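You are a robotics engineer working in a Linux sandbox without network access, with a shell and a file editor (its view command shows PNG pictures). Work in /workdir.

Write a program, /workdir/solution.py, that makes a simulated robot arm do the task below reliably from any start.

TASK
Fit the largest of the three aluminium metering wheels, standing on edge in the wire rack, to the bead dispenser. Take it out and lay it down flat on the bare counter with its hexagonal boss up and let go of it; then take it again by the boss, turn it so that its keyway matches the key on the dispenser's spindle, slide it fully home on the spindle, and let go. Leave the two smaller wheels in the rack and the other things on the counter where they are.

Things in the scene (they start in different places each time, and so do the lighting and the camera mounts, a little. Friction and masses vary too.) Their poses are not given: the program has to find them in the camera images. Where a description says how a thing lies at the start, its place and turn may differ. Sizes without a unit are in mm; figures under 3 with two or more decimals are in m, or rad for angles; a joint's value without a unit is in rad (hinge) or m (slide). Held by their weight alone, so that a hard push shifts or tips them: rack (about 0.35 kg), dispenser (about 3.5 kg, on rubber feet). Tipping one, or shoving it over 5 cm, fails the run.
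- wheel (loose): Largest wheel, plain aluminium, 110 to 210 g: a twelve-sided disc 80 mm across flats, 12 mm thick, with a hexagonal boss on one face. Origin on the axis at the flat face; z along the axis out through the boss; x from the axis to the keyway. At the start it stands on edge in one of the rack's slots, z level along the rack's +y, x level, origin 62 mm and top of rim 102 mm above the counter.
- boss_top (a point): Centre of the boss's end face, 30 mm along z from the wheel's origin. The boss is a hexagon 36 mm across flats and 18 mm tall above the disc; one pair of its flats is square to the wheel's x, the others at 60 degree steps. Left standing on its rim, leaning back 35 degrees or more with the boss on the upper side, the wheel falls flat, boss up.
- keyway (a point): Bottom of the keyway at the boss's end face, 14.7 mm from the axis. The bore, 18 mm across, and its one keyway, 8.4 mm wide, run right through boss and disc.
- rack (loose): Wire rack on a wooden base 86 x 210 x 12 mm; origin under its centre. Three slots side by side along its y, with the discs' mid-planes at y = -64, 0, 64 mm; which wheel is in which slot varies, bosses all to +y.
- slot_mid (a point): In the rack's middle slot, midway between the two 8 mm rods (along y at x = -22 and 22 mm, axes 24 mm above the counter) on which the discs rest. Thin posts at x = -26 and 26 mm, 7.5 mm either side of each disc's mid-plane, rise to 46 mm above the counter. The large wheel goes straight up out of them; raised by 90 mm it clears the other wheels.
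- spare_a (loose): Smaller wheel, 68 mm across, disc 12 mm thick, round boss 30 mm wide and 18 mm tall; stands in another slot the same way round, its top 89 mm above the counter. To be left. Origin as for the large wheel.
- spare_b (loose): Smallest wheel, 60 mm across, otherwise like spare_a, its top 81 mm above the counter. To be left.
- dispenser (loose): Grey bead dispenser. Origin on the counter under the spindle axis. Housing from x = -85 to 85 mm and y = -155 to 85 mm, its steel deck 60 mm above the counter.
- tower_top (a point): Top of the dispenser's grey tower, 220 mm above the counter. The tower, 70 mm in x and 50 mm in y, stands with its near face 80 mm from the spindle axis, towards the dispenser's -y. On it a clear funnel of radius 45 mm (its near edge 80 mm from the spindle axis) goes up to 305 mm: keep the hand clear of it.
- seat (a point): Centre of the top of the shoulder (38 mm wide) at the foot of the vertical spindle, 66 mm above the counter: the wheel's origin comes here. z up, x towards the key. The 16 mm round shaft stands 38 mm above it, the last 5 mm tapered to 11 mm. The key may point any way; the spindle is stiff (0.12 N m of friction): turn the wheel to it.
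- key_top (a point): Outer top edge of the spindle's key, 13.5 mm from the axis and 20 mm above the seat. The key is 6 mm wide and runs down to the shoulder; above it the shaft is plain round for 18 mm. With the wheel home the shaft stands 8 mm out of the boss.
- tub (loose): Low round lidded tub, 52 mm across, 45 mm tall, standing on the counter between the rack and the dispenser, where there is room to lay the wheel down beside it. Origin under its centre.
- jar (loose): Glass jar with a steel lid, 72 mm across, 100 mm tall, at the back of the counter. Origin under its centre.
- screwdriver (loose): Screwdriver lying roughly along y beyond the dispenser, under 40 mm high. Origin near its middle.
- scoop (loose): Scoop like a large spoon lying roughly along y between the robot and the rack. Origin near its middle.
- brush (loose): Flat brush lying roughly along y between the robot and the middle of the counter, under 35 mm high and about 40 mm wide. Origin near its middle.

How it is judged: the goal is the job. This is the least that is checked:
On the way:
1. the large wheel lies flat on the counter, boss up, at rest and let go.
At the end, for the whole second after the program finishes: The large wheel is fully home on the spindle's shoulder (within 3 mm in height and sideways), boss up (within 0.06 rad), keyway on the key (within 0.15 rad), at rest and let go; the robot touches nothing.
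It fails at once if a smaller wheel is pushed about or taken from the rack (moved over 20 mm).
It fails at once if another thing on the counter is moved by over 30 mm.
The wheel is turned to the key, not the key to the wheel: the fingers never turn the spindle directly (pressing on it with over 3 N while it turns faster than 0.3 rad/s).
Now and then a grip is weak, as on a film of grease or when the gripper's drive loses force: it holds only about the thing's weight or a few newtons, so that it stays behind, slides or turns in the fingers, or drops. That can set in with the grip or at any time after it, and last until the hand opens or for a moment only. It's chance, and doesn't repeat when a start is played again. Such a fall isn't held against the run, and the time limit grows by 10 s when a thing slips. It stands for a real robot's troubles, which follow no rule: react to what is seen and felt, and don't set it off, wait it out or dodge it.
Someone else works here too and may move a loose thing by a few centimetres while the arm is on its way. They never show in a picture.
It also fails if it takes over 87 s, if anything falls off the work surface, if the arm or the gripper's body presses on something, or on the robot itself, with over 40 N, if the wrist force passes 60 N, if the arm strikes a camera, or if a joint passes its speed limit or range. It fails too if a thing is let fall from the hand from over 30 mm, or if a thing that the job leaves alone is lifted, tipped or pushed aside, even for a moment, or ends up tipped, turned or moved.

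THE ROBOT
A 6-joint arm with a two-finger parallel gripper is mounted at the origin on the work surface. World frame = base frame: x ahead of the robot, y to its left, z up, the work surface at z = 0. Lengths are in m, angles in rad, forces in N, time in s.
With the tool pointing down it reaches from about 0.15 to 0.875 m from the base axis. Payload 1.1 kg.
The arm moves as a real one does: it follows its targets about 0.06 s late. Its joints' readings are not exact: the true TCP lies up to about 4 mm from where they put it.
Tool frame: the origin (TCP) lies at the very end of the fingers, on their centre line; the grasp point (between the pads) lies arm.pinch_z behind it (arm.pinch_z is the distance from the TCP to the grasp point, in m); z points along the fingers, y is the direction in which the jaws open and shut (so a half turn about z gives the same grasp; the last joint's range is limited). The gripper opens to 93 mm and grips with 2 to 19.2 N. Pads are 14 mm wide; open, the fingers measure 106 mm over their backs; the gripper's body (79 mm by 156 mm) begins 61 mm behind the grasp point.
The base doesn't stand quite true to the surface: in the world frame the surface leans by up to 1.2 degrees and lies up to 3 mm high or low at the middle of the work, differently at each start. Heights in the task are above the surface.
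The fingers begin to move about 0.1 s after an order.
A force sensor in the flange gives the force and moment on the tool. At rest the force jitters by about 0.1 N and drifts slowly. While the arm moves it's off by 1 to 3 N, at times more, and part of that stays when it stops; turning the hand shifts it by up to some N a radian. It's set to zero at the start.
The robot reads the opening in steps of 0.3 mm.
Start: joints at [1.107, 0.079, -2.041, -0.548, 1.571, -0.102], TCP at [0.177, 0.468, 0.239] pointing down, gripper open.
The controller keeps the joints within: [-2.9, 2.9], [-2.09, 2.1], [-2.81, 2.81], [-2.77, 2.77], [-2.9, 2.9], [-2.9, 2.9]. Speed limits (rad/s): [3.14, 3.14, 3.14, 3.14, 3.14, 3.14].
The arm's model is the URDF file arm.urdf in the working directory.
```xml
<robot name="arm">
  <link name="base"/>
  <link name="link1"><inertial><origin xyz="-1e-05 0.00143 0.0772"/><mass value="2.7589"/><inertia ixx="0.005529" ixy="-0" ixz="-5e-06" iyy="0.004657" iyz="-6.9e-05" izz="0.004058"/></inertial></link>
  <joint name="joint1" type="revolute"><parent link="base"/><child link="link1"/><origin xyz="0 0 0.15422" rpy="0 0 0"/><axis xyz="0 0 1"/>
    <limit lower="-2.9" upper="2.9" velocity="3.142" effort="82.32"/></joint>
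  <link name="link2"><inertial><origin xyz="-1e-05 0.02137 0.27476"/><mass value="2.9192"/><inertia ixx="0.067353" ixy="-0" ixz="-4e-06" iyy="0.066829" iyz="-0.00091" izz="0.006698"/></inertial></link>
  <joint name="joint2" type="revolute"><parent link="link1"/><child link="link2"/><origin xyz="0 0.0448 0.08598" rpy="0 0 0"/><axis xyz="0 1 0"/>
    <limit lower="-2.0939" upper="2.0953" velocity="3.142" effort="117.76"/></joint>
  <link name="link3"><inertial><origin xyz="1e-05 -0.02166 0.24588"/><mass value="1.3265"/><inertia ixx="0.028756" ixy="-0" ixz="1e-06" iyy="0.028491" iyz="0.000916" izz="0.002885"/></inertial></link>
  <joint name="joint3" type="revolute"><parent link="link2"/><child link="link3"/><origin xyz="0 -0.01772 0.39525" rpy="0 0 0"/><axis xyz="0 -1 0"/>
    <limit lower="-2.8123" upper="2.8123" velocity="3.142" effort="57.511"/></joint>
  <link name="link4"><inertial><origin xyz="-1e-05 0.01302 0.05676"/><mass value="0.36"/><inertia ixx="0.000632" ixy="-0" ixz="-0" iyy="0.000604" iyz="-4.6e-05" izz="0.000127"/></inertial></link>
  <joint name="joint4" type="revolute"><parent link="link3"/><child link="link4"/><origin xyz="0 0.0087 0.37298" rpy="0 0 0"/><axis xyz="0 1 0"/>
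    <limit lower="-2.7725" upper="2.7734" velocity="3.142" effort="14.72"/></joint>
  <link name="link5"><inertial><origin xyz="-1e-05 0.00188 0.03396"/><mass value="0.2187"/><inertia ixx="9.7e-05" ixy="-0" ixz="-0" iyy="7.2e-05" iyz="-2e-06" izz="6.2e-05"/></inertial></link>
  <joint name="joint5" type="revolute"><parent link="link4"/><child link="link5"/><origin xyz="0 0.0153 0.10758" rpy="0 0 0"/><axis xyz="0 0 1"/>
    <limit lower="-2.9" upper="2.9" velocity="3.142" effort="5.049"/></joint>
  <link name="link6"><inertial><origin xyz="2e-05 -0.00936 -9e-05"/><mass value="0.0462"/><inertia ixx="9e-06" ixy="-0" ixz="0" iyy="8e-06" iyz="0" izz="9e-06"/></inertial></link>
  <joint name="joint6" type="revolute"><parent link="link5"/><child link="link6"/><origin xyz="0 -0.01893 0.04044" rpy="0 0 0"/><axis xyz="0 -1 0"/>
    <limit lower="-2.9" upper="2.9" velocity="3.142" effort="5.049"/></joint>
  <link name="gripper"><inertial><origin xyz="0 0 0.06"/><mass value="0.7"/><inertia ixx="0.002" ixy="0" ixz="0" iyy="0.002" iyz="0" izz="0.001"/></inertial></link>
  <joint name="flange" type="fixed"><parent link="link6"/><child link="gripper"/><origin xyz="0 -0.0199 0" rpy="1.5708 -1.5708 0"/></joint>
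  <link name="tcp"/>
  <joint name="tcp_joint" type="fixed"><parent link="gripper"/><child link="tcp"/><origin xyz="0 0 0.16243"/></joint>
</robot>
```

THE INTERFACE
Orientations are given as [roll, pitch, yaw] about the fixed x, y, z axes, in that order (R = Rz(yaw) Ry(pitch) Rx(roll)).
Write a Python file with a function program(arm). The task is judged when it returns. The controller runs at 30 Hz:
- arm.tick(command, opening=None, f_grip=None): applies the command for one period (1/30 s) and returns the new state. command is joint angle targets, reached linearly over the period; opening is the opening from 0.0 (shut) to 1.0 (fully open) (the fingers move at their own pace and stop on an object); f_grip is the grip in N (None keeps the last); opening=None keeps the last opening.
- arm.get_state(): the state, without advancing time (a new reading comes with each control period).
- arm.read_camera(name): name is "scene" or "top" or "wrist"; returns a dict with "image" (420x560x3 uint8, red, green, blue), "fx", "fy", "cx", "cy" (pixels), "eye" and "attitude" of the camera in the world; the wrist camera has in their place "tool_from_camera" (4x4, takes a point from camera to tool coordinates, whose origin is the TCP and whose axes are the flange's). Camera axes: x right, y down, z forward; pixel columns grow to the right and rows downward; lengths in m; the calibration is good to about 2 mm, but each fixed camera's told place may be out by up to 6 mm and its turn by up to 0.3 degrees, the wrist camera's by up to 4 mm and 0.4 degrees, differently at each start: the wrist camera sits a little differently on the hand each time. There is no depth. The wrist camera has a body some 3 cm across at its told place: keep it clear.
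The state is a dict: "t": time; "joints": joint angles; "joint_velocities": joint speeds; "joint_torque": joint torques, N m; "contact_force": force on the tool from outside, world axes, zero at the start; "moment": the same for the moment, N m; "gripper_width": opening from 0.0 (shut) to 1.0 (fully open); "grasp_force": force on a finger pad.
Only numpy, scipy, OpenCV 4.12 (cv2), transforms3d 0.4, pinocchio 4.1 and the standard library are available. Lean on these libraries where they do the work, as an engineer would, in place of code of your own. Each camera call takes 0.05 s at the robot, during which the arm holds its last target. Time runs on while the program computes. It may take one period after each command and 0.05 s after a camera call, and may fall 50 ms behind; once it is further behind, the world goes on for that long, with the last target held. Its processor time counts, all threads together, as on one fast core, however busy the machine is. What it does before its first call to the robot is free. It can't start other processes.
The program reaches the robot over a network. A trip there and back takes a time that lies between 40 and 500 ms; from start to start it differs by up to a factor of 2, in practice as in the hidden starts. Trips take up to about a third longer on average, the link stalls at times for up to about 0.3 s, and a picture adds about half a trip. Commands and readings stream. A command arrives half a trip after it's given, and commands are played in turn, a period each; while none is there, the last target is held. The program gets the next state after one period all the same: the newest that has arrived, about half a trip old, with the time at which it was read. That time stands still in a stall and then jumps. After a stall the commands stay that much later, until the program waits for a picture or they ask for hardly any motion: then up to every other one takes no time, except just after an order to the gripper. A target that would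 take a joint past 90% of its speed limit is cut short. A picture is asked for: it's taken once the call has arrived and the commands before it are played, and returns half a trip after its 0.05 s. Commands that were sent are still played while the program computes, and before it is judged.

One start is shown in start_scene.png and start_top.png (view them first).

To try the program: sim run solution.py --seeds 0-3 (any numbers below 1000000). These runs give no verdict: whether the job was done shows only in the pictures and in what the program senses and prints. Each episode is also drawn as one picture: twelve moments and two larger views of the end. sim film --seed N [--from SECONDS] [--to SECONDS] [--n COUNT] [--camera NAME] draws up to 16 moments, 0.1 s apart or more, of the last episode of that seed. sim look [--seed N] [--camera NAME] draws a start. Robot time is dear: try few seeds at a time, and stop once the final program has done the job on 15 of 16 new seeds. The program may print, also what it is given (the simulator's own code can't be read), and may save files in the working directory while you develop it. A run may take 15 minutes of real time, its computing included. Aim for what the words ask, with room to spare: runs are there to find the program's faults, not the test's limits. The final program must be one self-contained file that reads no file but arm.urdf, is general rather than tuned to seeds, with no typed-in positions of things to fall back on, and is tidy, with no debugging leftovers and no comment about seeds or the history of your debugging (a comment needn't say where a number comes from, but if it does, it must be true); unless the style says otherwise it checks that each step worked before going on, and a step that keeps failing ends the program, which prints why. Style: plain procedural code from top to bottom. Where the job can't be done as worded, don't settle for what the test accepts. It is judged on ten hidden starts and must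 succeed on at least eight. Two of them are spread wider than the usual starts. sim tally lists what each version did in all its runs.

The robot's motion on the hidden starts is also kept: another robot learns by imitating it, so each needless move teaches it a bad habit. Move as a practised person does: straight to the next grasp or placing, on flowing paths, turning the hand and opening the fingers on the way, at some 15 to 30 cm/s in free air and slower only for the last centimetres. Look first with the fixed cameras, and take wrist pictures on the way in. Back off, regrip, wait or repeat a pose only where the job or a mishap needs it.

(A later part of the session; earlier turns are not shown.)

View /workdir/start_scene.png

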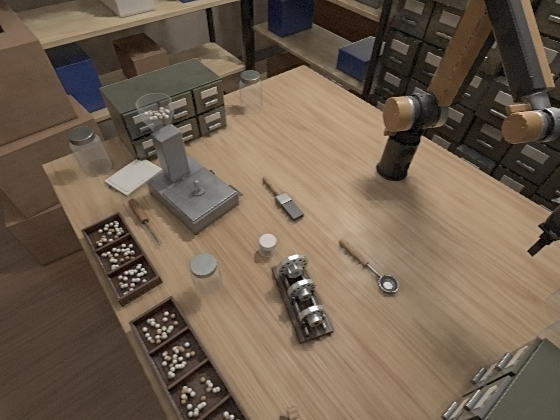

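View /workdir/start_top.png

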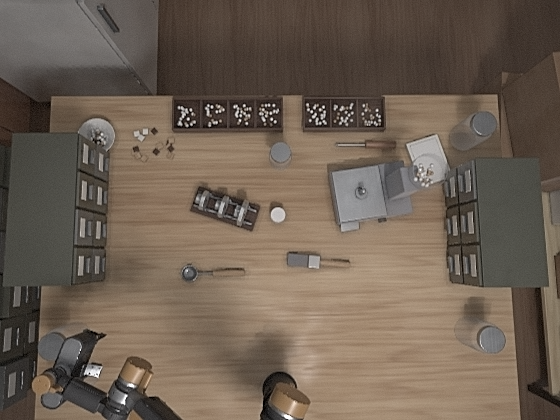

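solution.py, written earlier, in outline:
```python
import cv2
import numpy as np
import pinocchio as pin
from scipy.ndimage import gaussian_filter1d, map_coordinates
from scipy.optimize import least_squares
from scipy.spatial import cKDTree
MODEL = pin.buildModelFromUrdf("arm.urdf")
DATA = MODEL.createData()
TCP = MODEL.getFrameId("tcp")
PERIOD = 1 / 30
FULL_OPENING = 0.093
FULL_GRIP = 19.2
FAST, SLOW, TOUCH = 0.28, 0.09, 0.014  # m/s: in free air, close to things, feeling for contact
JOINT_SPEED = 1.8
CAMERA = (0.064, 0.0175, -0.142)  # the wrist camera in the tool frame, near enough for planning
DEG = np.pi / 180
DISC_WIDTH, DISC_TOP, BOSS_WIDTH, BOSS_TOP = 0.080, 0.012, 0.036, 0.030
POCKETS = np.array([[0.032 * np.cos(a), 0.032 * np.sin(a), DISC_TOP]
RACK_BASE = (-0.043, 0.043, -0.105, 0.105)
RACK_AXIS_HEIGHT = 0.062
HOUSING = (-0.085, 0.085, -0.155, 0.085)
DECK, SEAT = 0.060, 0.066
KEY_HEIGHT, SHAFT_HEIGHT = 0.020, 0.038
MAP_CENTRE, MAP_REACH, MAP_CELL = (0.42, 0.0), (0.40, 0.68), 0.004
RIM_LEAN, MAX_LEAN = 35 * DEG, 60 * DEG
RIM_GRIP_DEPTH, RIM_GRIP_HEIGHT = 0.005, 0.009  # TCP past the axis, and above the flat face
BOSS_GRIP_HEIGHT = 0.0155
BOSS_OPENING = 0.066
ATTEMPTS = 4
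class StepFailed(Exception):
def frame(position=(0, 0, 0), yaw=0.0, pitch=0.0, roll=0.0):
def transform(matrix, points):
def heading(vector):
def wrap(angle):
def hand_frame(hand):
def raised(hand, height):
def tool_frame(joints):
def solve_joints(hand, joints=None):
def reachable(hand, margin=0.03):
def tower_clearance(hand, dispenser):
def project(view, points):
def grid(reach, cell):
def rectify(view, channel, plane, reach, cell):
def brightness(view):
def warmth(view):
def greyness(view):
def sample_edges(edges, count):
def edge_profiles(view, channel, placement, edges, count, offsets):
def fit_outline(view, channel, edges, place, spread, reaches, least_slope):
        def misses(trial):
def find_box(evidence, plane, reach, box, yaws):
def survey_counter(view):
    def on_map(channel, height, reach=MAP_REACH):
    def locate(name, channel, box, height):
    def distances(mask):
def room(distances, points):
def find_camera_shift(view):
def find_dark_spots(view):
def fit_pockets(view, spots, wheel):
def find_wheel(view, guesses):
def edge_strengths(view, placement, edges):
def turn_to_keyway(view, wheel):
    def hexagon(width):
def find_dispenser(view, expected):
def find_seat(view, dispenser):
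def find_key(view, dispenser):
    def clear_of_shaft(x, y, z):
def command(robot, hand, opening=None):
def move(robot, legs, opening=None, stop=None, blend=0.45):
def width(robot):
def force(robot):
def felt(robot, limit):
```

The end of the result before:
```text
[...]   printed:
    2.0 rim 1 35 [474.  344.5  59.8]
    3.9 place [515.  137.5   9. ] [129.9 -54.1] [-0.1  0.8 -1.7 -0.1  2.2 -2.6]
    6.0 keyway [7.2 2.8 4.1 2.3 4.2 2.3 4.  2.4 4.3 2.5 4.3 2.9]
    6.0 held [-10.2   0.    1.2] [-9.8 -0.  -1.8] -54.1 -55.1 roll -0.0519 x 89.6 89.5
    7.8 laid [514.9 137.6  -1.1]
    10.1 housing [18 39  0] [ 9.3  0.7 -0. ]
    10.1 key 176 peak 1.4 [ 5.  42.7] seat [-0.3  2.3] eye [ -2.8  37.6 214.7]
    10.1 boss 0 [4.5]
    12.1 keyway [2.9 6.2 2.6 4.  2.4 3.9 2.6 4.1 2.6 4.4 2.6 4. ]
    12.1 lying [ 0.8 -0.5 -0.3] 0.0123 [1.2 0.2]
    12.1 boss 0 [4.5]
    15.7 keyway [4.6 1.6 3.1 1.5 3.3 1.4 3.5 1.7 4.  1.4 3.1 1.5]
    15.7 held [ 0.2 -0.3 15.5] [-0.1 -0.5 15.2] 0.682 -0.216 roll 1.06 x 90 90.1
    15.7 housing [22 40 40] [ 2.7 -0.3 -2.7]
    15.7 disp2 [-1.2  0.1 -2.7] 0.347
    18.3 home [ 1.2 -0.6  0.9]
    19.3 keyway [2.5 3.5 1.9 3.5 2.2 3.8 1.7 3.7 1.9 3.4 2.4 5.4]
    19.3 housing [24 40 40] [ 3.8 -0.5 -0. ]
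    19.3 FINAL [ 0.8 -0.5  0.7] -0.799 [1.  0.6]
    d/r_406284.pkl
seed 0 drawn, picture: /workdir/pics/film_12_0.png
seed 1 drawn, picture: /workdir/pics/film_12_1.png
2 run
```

View /workdir/pics/film_12_0.png

```bash
cd /workdir; cat > v.py <<'E'
import sys,pickle,cv2,numpy as np
np.set_printoptions(precision=1,suppress=True,linewidth=200)
L=pickle.load(open(sys.argv[1],'rb'))
ims=[cv2.putText(v['image'][...,::-1].copy(),'%s %.1f'%(v['who'],v['t']),(5,15),0,.5,(0,255,255)) for v in L['views']]
while len(ims)%4: ims.append(ims[0]*0)
cv2.imwrite('d/m.png',cv2.resize(np.vstack([np.hstack(ims[i:i+4]) for i in range(0,len(ims),4)]),None,fx=.8,fy=.8,interpolation=cv2.INTER_AREA))
for a in sys.argv[2:]:
  t0,t1,st=map(float,a.split(':'))
  import solution as S
  for s,h in [x for x in L['ticks'] if t0<=x[0]['t']<=t1][::int(st)]:
    print('%.2f'%s['t'],h[:3]*1e3,S.tool_frame(s['joints'])[:3,3]*1e3,s['contact_force'],'%.1f %.1f'%(s['gripper_width']*93,s['grasp_force']))
E
python3 v.py d/r_402658.pkl 6.3:7.1:2; python3 v.py d/r_406284.pkl 3.3:4.6:3 6.9:8.3:2 13:13.9:2 16:18.8:2
python3 -c "
from solution import *
import pickle
v=pickle.load(open('d/r_402658.pkl','rb'))['views'][0];v['image']=np.float32(v['image']);r,d,maps=survey_counter(v)
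im=np.uint8(np.clip(rectify(v,v['image'],frame([*MAP_CENTRE,.01]),MAP_REACH,MAP_CELL),0,255))[...,::-1].copy()
im[maps['any']==0,1]=220;im[maps['tall']==0,0]=255
cv2.circle(im,tuple(np.int32((np.array([.5025,.075])-MAP_CENTRE+MAP_REACH)/MAP_CELL)),10,(0,0,255));cv2.imwrite('d/m2.png',cv2.resize(im,None,fx=2,fy=2))"
```

View /workdir/d/m.png

View /workdir/d/m2.png

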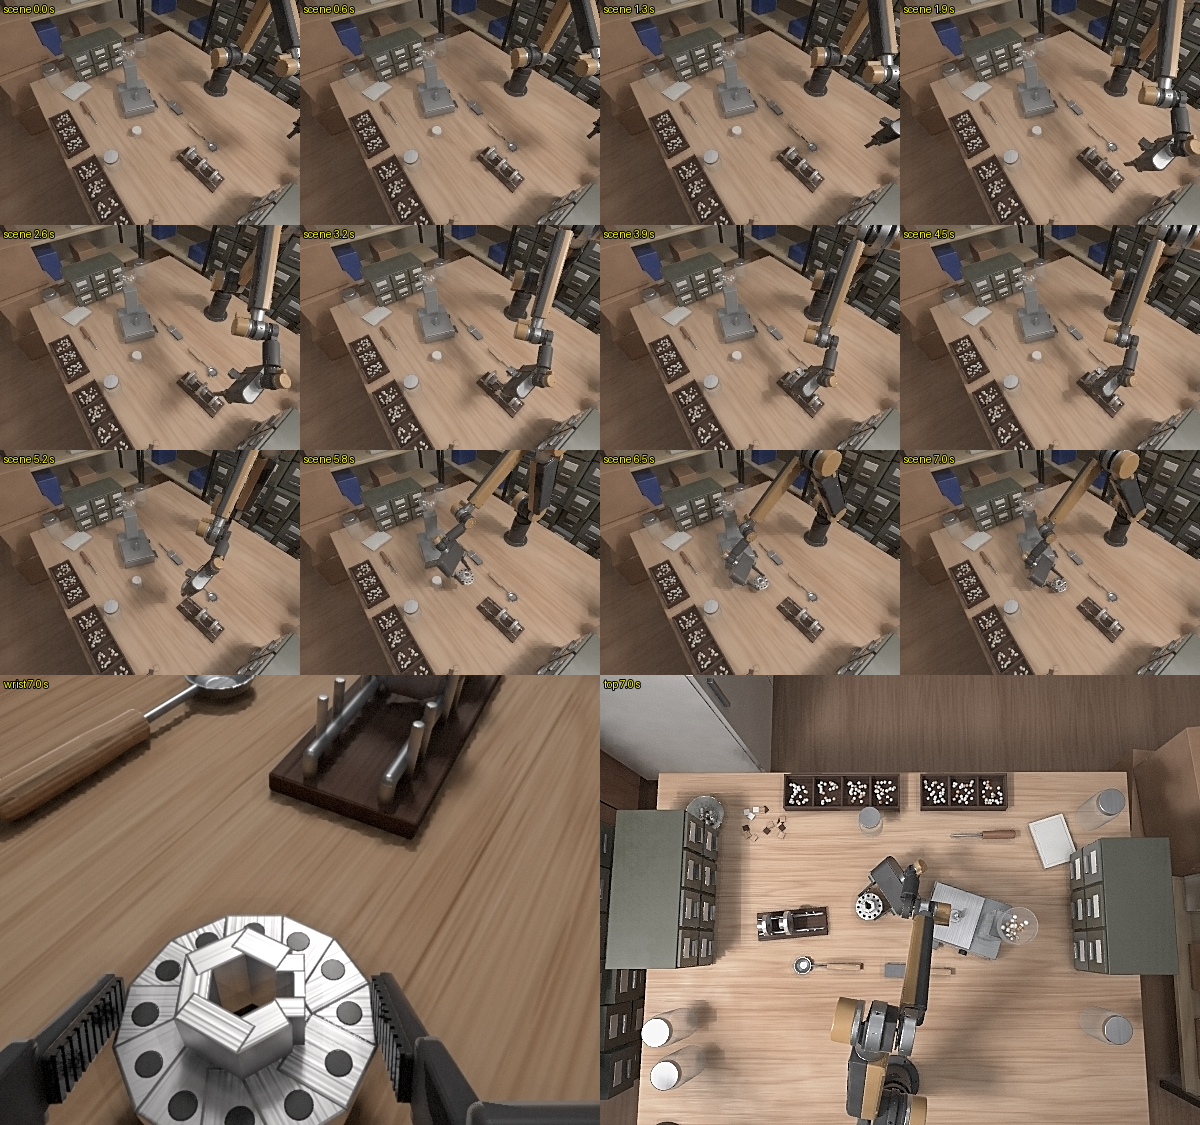

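```text
6.55 [502.5  75.   43.9] [502.6  74.9  44.6] [-4.5 -2.9  3.5] 79.5 19.2
6.62 [502.4  75.2  43. ] [502.6  74.9  44.7] [-4.5 -2.5  3.5] 79.5 19.2
6.69 [502.   75.7  40.1] [502.7  74.9  44.7] [-4.3 -2.5  3.5] 79.5 19.2
6.75 [501.4  76.6  35.1] [502.7  74.9  44.6] [-4.4 -2.5  3.8] 79.5 19.2
6.82 [500.7  77.6  29.3] [502.6  75.1  43.5] [-4.9 -2.8  3.7] 79.5 12.1
6.89 [500.1  78.7  23.7] [502.8  75.4  39.7] [-4.4 -3.1  5.2] 78.5 19.2
3.31 [467.3 353.3  59. ] [462.1 359.1  72.9] [-0.3  6.5  0.3] 93.0 0.0
3.41 [468.3 352.   55.8] [465.  356.1  65.6] [1.2 5.4 1.4] 93.0 0.0
3.51 [468.6 351.7  55. ] [467.1 353.5  59.5] [0.  6.3 0.4] 93.0 0.0
3.62 [468.6 351.7  54.9] [468.2 351.8  55.5] [ 1.1  5.5 -0.2] 93.0 0.0
3.72 [468.6 351.7  54.9] [468.6 351.6  54.9] [0.4 5.7 0.3] 93.0 0.0
3.81 [468.6 351.7  54.9] [468.6 351.7  55. ] [0.2 6.1 0. ] 93.0 0.0
3.91 [468.6 351.7  54.9] [468.6 351.7  55. ] [0.3 6.1 0.4] 80.9 0.0
4.01 [468.6 351.7  55.1] [468.7 351.7  55. ] [0.9 6.6 0. ] 79.5 19.2
4.12 [468.6 351.7  56.9] [468.6 351.7  55. ] [1.  6.5 0.2] 79.5 19.2
4.21 [468.6 351.7  63.1] [468.6 351.7  55. ] [ 1.   6.4 -0. ] 79.5 19.2
4.31 [468.6 351.7  75.4] [468.3 351.4  55.3] [ 1.2  6.2 -1.3] 79.5 19.2
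4.41 [468.6 351.7  94.8] [467.6 350.9  59.8] [ 0.1  5.9 -0.7] 79.5 19.2
4.52 [468.7 350.9 118.9] [467.6 350.8  72.9] [ 1.3  6.2 -1.1] 79.5 19.2
6.92 [510.5 142.9  14. ] [511.7 141.3  21.9] [ 2.4  3.6 -4.5] 79.5 19.2
7.00 [510.5 142.9  13.1] [510.5 142.3  16.8] [ 3.1  2.7 -4.2] 79.5 19.2
7.07 [510.5 142.9  12.1] [510.1 142.8  14.4] [ 3.   1.9 -4.5] 79.5 19.2
7.12 [510.5 142.9  11.2] [510.2 142.9  13.6] [ 2.2  2.8 -3.6] 79.5 19.2
7.19 [510.5 142.9  10.3] [510.5 142.9  13.1] [ 2.1  2.7 -4.1] 79.5 19.2
7.27 [510.5 142.9   9.3] [510.6 142.9  12.3] [ 2.3  2.2 -4. ] 79.5 19.2
7.33 [510.5 142.9   8.4] [510.6 142.9  11.5] [ 2.   2.4 -3.6] 79.5 19.2
7.40 [510.5 142.9   7.5] [510.5 142.9  10.4] [ 2.7  2.3 -3.8] 79.5 19.2
7.46 [510.5 142.9   6.5] [510.4 142.9   9.6] [ 2.2  2.8 -3.6] 79.5 19.2
7.53 [510.5 142.9   5.6] [510.4 142.9   8.6] [ 1.7  2.8 -3.8] 79.5 19.2
7.60 [510.5 142.9   4.7] [510.3 142.9   7.5] [ 2.6  3.2 -4.1] 79.5 19.2
7.67 [510.5 142.9   3.7] [510.3 142.9   6.5] [ 3.1  2.2 -4. ] 79.5 19.2
7.73 [510.5 142.9   4.7] [510.3 143.    6. ] [2.1 1.  6.1] 79.5 19.2
7.79 [510.5 142.9   6. ] [510.6 143.2   6. ] [0.6 1.  9.1] 79.5 19.2
7.87 [510.5 142.9   6. ] [511.1 143.3   5.9] [-0.6  0.8 13.9] 79.5 19.3
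7.92 [510.5 142.9   6. ] [511.2 143.3   6. ] [0.4 1.7 8.7] 79.5 19.2
8.00 [510.5 142.9   6. ] [511.2 143.3   6.1] [3.3 2.4 1.1] 79.5 19.2
8.06 [510.5 142.9   6. ] [510.9 143.1   5.9] [ 2.   3.1 -2.3] 84.4 0.0
8.12 [510.5 142.9   6.3] [510.9 143.1   5.9] [ 3.1  2.9 -2.2] 90.9 0.0
8.19 [510.5 142.9   7.7] [510.9 143.1   5.9] [ 3.   3.2 -2.1] 92.5 0.0
8.27 [510.5 142.9  11.9] [510.8 143.1   5.9] [ 2.9  3.  -2.3] 92.8 0.0
13.01 [516.  137.2  23.4] [515.9 137.6  48.4] [1.6 2.4 1.8] 66.1 0.0
13.08 [516.  137.2  19. ] [515.5 137.6  37. ] [ 1.6  5.6 -0.3] 66.1 0.0
13.14 [516.  137.2  16.1] [515.2 137.5  29.8] [1.7 5.5 0.9] 66.1 0.0
13.22 [516.  137.2  14.6] [514.9 137.5  22.7] [2.9 3.9 1.2] 66.1 0.0
13.28 [516.  137.2  14.2] [514.6 137.4  18.1] [2.6 5.3 0.2] 66.1 0.0
13.35 [516.  137.2  14.1] [514.8 137.5  15.3] [2.5 3.9 0.3] 66.1 0.0
13.41 [516.  137.2  14.1] [515.1 137.5  14.2] [1.7 3.5 0.2] 66.1 0.0
13.47 [516.  137.2  14.1] [515.4 137.6  13.9] [1.8 4.2 0.8] 66.1 0.0
13.54 [516.  137.2  14.1] [515.7 137.6  14.1] [2.1 4.4 0.8] 66.1 0.0
13.62 [516.  137.2  14.1] [515.9 137.6  14.2] [1.9 4.2 0.3] 65.0 0.0
13.68 [516.  137.2  14.1] [515.9 137.5  14.2] [2.2 4.3 0.3] 52.0 0.0
13.75 [516.  137.2  14.1] [516.  137.3  14.2] [ 2.5  4.  -1.1] 35.9 19.3
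13.81 [516.  137.2  14.4] [516.  137.3  14.2] [ 2.2  4.9 -0.2] 35.9 19.2
13.88 [516.  137.2  15.8] [516.  137.3  14.2] [ 2.3  4.9 -0. ] 35.9 19.2
16.03 [ 592.3 -179.7  135.4] [ 592.  -179.8  135.9] [-0.9  0.8 -1.5] 35.9 19.2
16.09 [ 592.2 -180.2  134.6] [ 592.1 -179.9  135.9] [-0.6  0.6 -1.5] 35.9 19.2
16.16 [ 591.7 -181.8  132.2] [ 592.1 -179.9  135.7] [-0.3  0.8 -1.5] 35.9 19.2
16.23 [ 591.1 -184.2  128.3] [ 592.1 -179.8  135.5] [-0.6  0.8 -1.1] 35.9 19.2
16.29 [ 590.6 -186.1  124.7] [ 592.2 -179.8  134.8] [ 0.   1.5 -1. ] 35.9 19.2
16.37 [ 590.4 -186.8  122. ] [ 592.8 -181.2  133. ] [ 0.2  0.7 -0.8] 35.9 19.2
16.43 [ 590.4 -186.9  119.9] [ 592.5 -183.4  129.9] [ 1.4  0.2 -0.5] 35.9 19.2
16.49 [ 590.4 -186.9  117.9] [ 591.4 -185.6  125.4] [ 0.1  0.8 -1.5] 35.9 19.2
16.57 [ 590.4 -186.9  115.9] [ 590.5 -186.7  121.5] [-0.1  0.5 -1.9] 35.9 19.2
16.62 [ 590.4 -186.9  113.9] [ 590.4 -186.9  119.8] [ 0.4  1.1 -0.6] 35.9 19.2
16.69 [ 590.4 -186.9  111.9] [ 590.6 -186.9  118.2] [ 0.7  0.3 -0.4] 35.9 19.2
16.76 [ 590.4 -186.9  109.9] [ 590.6 -187.   116.4] [ 0.6  0.7 -0.9] 35.9 19.2
16.83 [ 590.4 -186.9  107.9] [ 590.5 -186.9  114.1] [ 0.5  1.2 -1.6] 35.9 19.2
16.89 [ 590.4 -186.9  105.9] [ 590.5 -186.9  112.3] [ 1.1  0.6 -1.1] 35.9 19.2
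16.97 [ 590.4 -186.9  103.9] [ 590.5 -186.9  110.1] [ 0.3  0.2 -0.1] 35.9 19.2
17.02 [ 590.4 -186.9  101.9] [ 590.5 -186.9  108.3] [ 0.8  0.6 -0.3] 35.9 19.2
17.09 [ 590.4 -186.9   99.9] [ 590.5 -186.9  106.3] [ 0.8  1.  -1.3] 35.9 19.2
17.17 [ 590.4 -186.9   97.9] [ 590.5 -186.8  104.1] [ 1.1  2.1 -0.4] 35.9 19.2
17.23 [ 590.4 -186.9   95.9] [ 590.5 -186.8  102.1] [ 1.1  1.5 -1.1] 35.9 19.2
17.29 [ 590.4 -186.9   93.9] [ 590.5 -186.8  100.3] [ 1.2  0.6 -0.9] 35.9 19.2
17.36 [ 590.4 -186.9   91.9] [ 590.5 -186.8   98.3] [ 1.8  0.8 -2.1] 35.9 19.2
17.43 [ 590.4 -186.9   89.9] [ 590.5 -186.8   96.3] [ 1.   1.1 -1.3] 35.9 19.2
17.49 [ 590.4 -186.9   87.9] [ 590.5 -186.8   94.3] [ 1.7  1.2 -0.8] 35.9 19.2
17.56 [ 590.4 -186.9   86. ] [ 590.5 -186.8   92.3] [ 1.1  2.2 -1.1] 35.9 19.2
17.63 [ 590.4 -186.9   84.2] [ 590.5 -186.8   90.1] [ 1.   1.7 -1. ] 35.9 19.2
17.70 [ 590.4 -186.9   82.9] [ 590.5 -186.8   88.1] [ 1.6  2.8 -1.6] 35.9 19.2
17.77 [ 590.4 -186.9   81.8] [ 590.5 -186.8   86.1] [ 1.   2.4 -0.5] 35.9 19.2
17.83 [ 590.4 -186.9   80.9] [ 590.5 -186.8   84.3] [ 1.9  2.9 -0.1] 35.9 19.2
17.90 [ 590.4 -186.9   80. ] [ 590.5 -186.7   82.9] [ 2.2  2.4 -0.5] 35.9 19.2
17.96 [ 590.4 -186.9   79. ] [ 590.5 -186.8   81.9] [ 1.4  2.3 -1.2] 35.9 19.2
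18.03 [ 590.4 -186.9   78.1] [ 590.5 -186.8   80.9] [ 1.3  2.3 -0.7] 35.9 19.2
18.10 [ 590.4 -186.9   77.2] [ 590.5 -186.8   80.1] [ 2.   1.7 -0.7] 35.9 19.2
18.17 [ 590.4 -186.9   76.2] [ 590.8 -187.    79.6] [0.3 1.6 4. ] 35.9 19.2
18.23 [ 590.4 -186.9   77.3] [ 591.2 -187.3   79.5] [-0.5  1.2  7.1] 35.9 19.2
18.30 [ 590.4 -186.9   79.6] [ 591.5 -187.5   79.4] [-2.1  2.6 11.2] 35.9 19.2
18.36 [ 590.4 -186.9   79.6] [ 591.8 -187.5   79.4] [-5.3  4.7 15.6] 35.9 19.3
18.43 [ 590.4 -186.9   79.6] [ 591.8 -187.5   79.4] [-1.1  3.1 10.1] 35.9 19.2
18.50 [ 590.4 -186.9   79.6] [ 591.  -187.3   79.6] [1.6 1.1 2.8] 35.9 19.2
18.57 [ 590.4 -186.9   79.6] [ 590.8 -187.2   79.4] [ 0.  -0.5  1.5] 36.9 0.0
18.62 [ 590.4 -186.9   79.6] [ 590.  -187.1   78.8] [ 0.7  0.5 -0.2] 47.7 0.0
18.69 [ 590.4 -186.9   80.3] [ 590.  -187.1   78.8] [ 1.2  0.6 -0. ] 60.9 0.0
18.77 [ 590.4 -186.9   82.9] [ 590.  -187.1   78.8] [ 1.2  0.8 -0. ] 65.0 0.0
```

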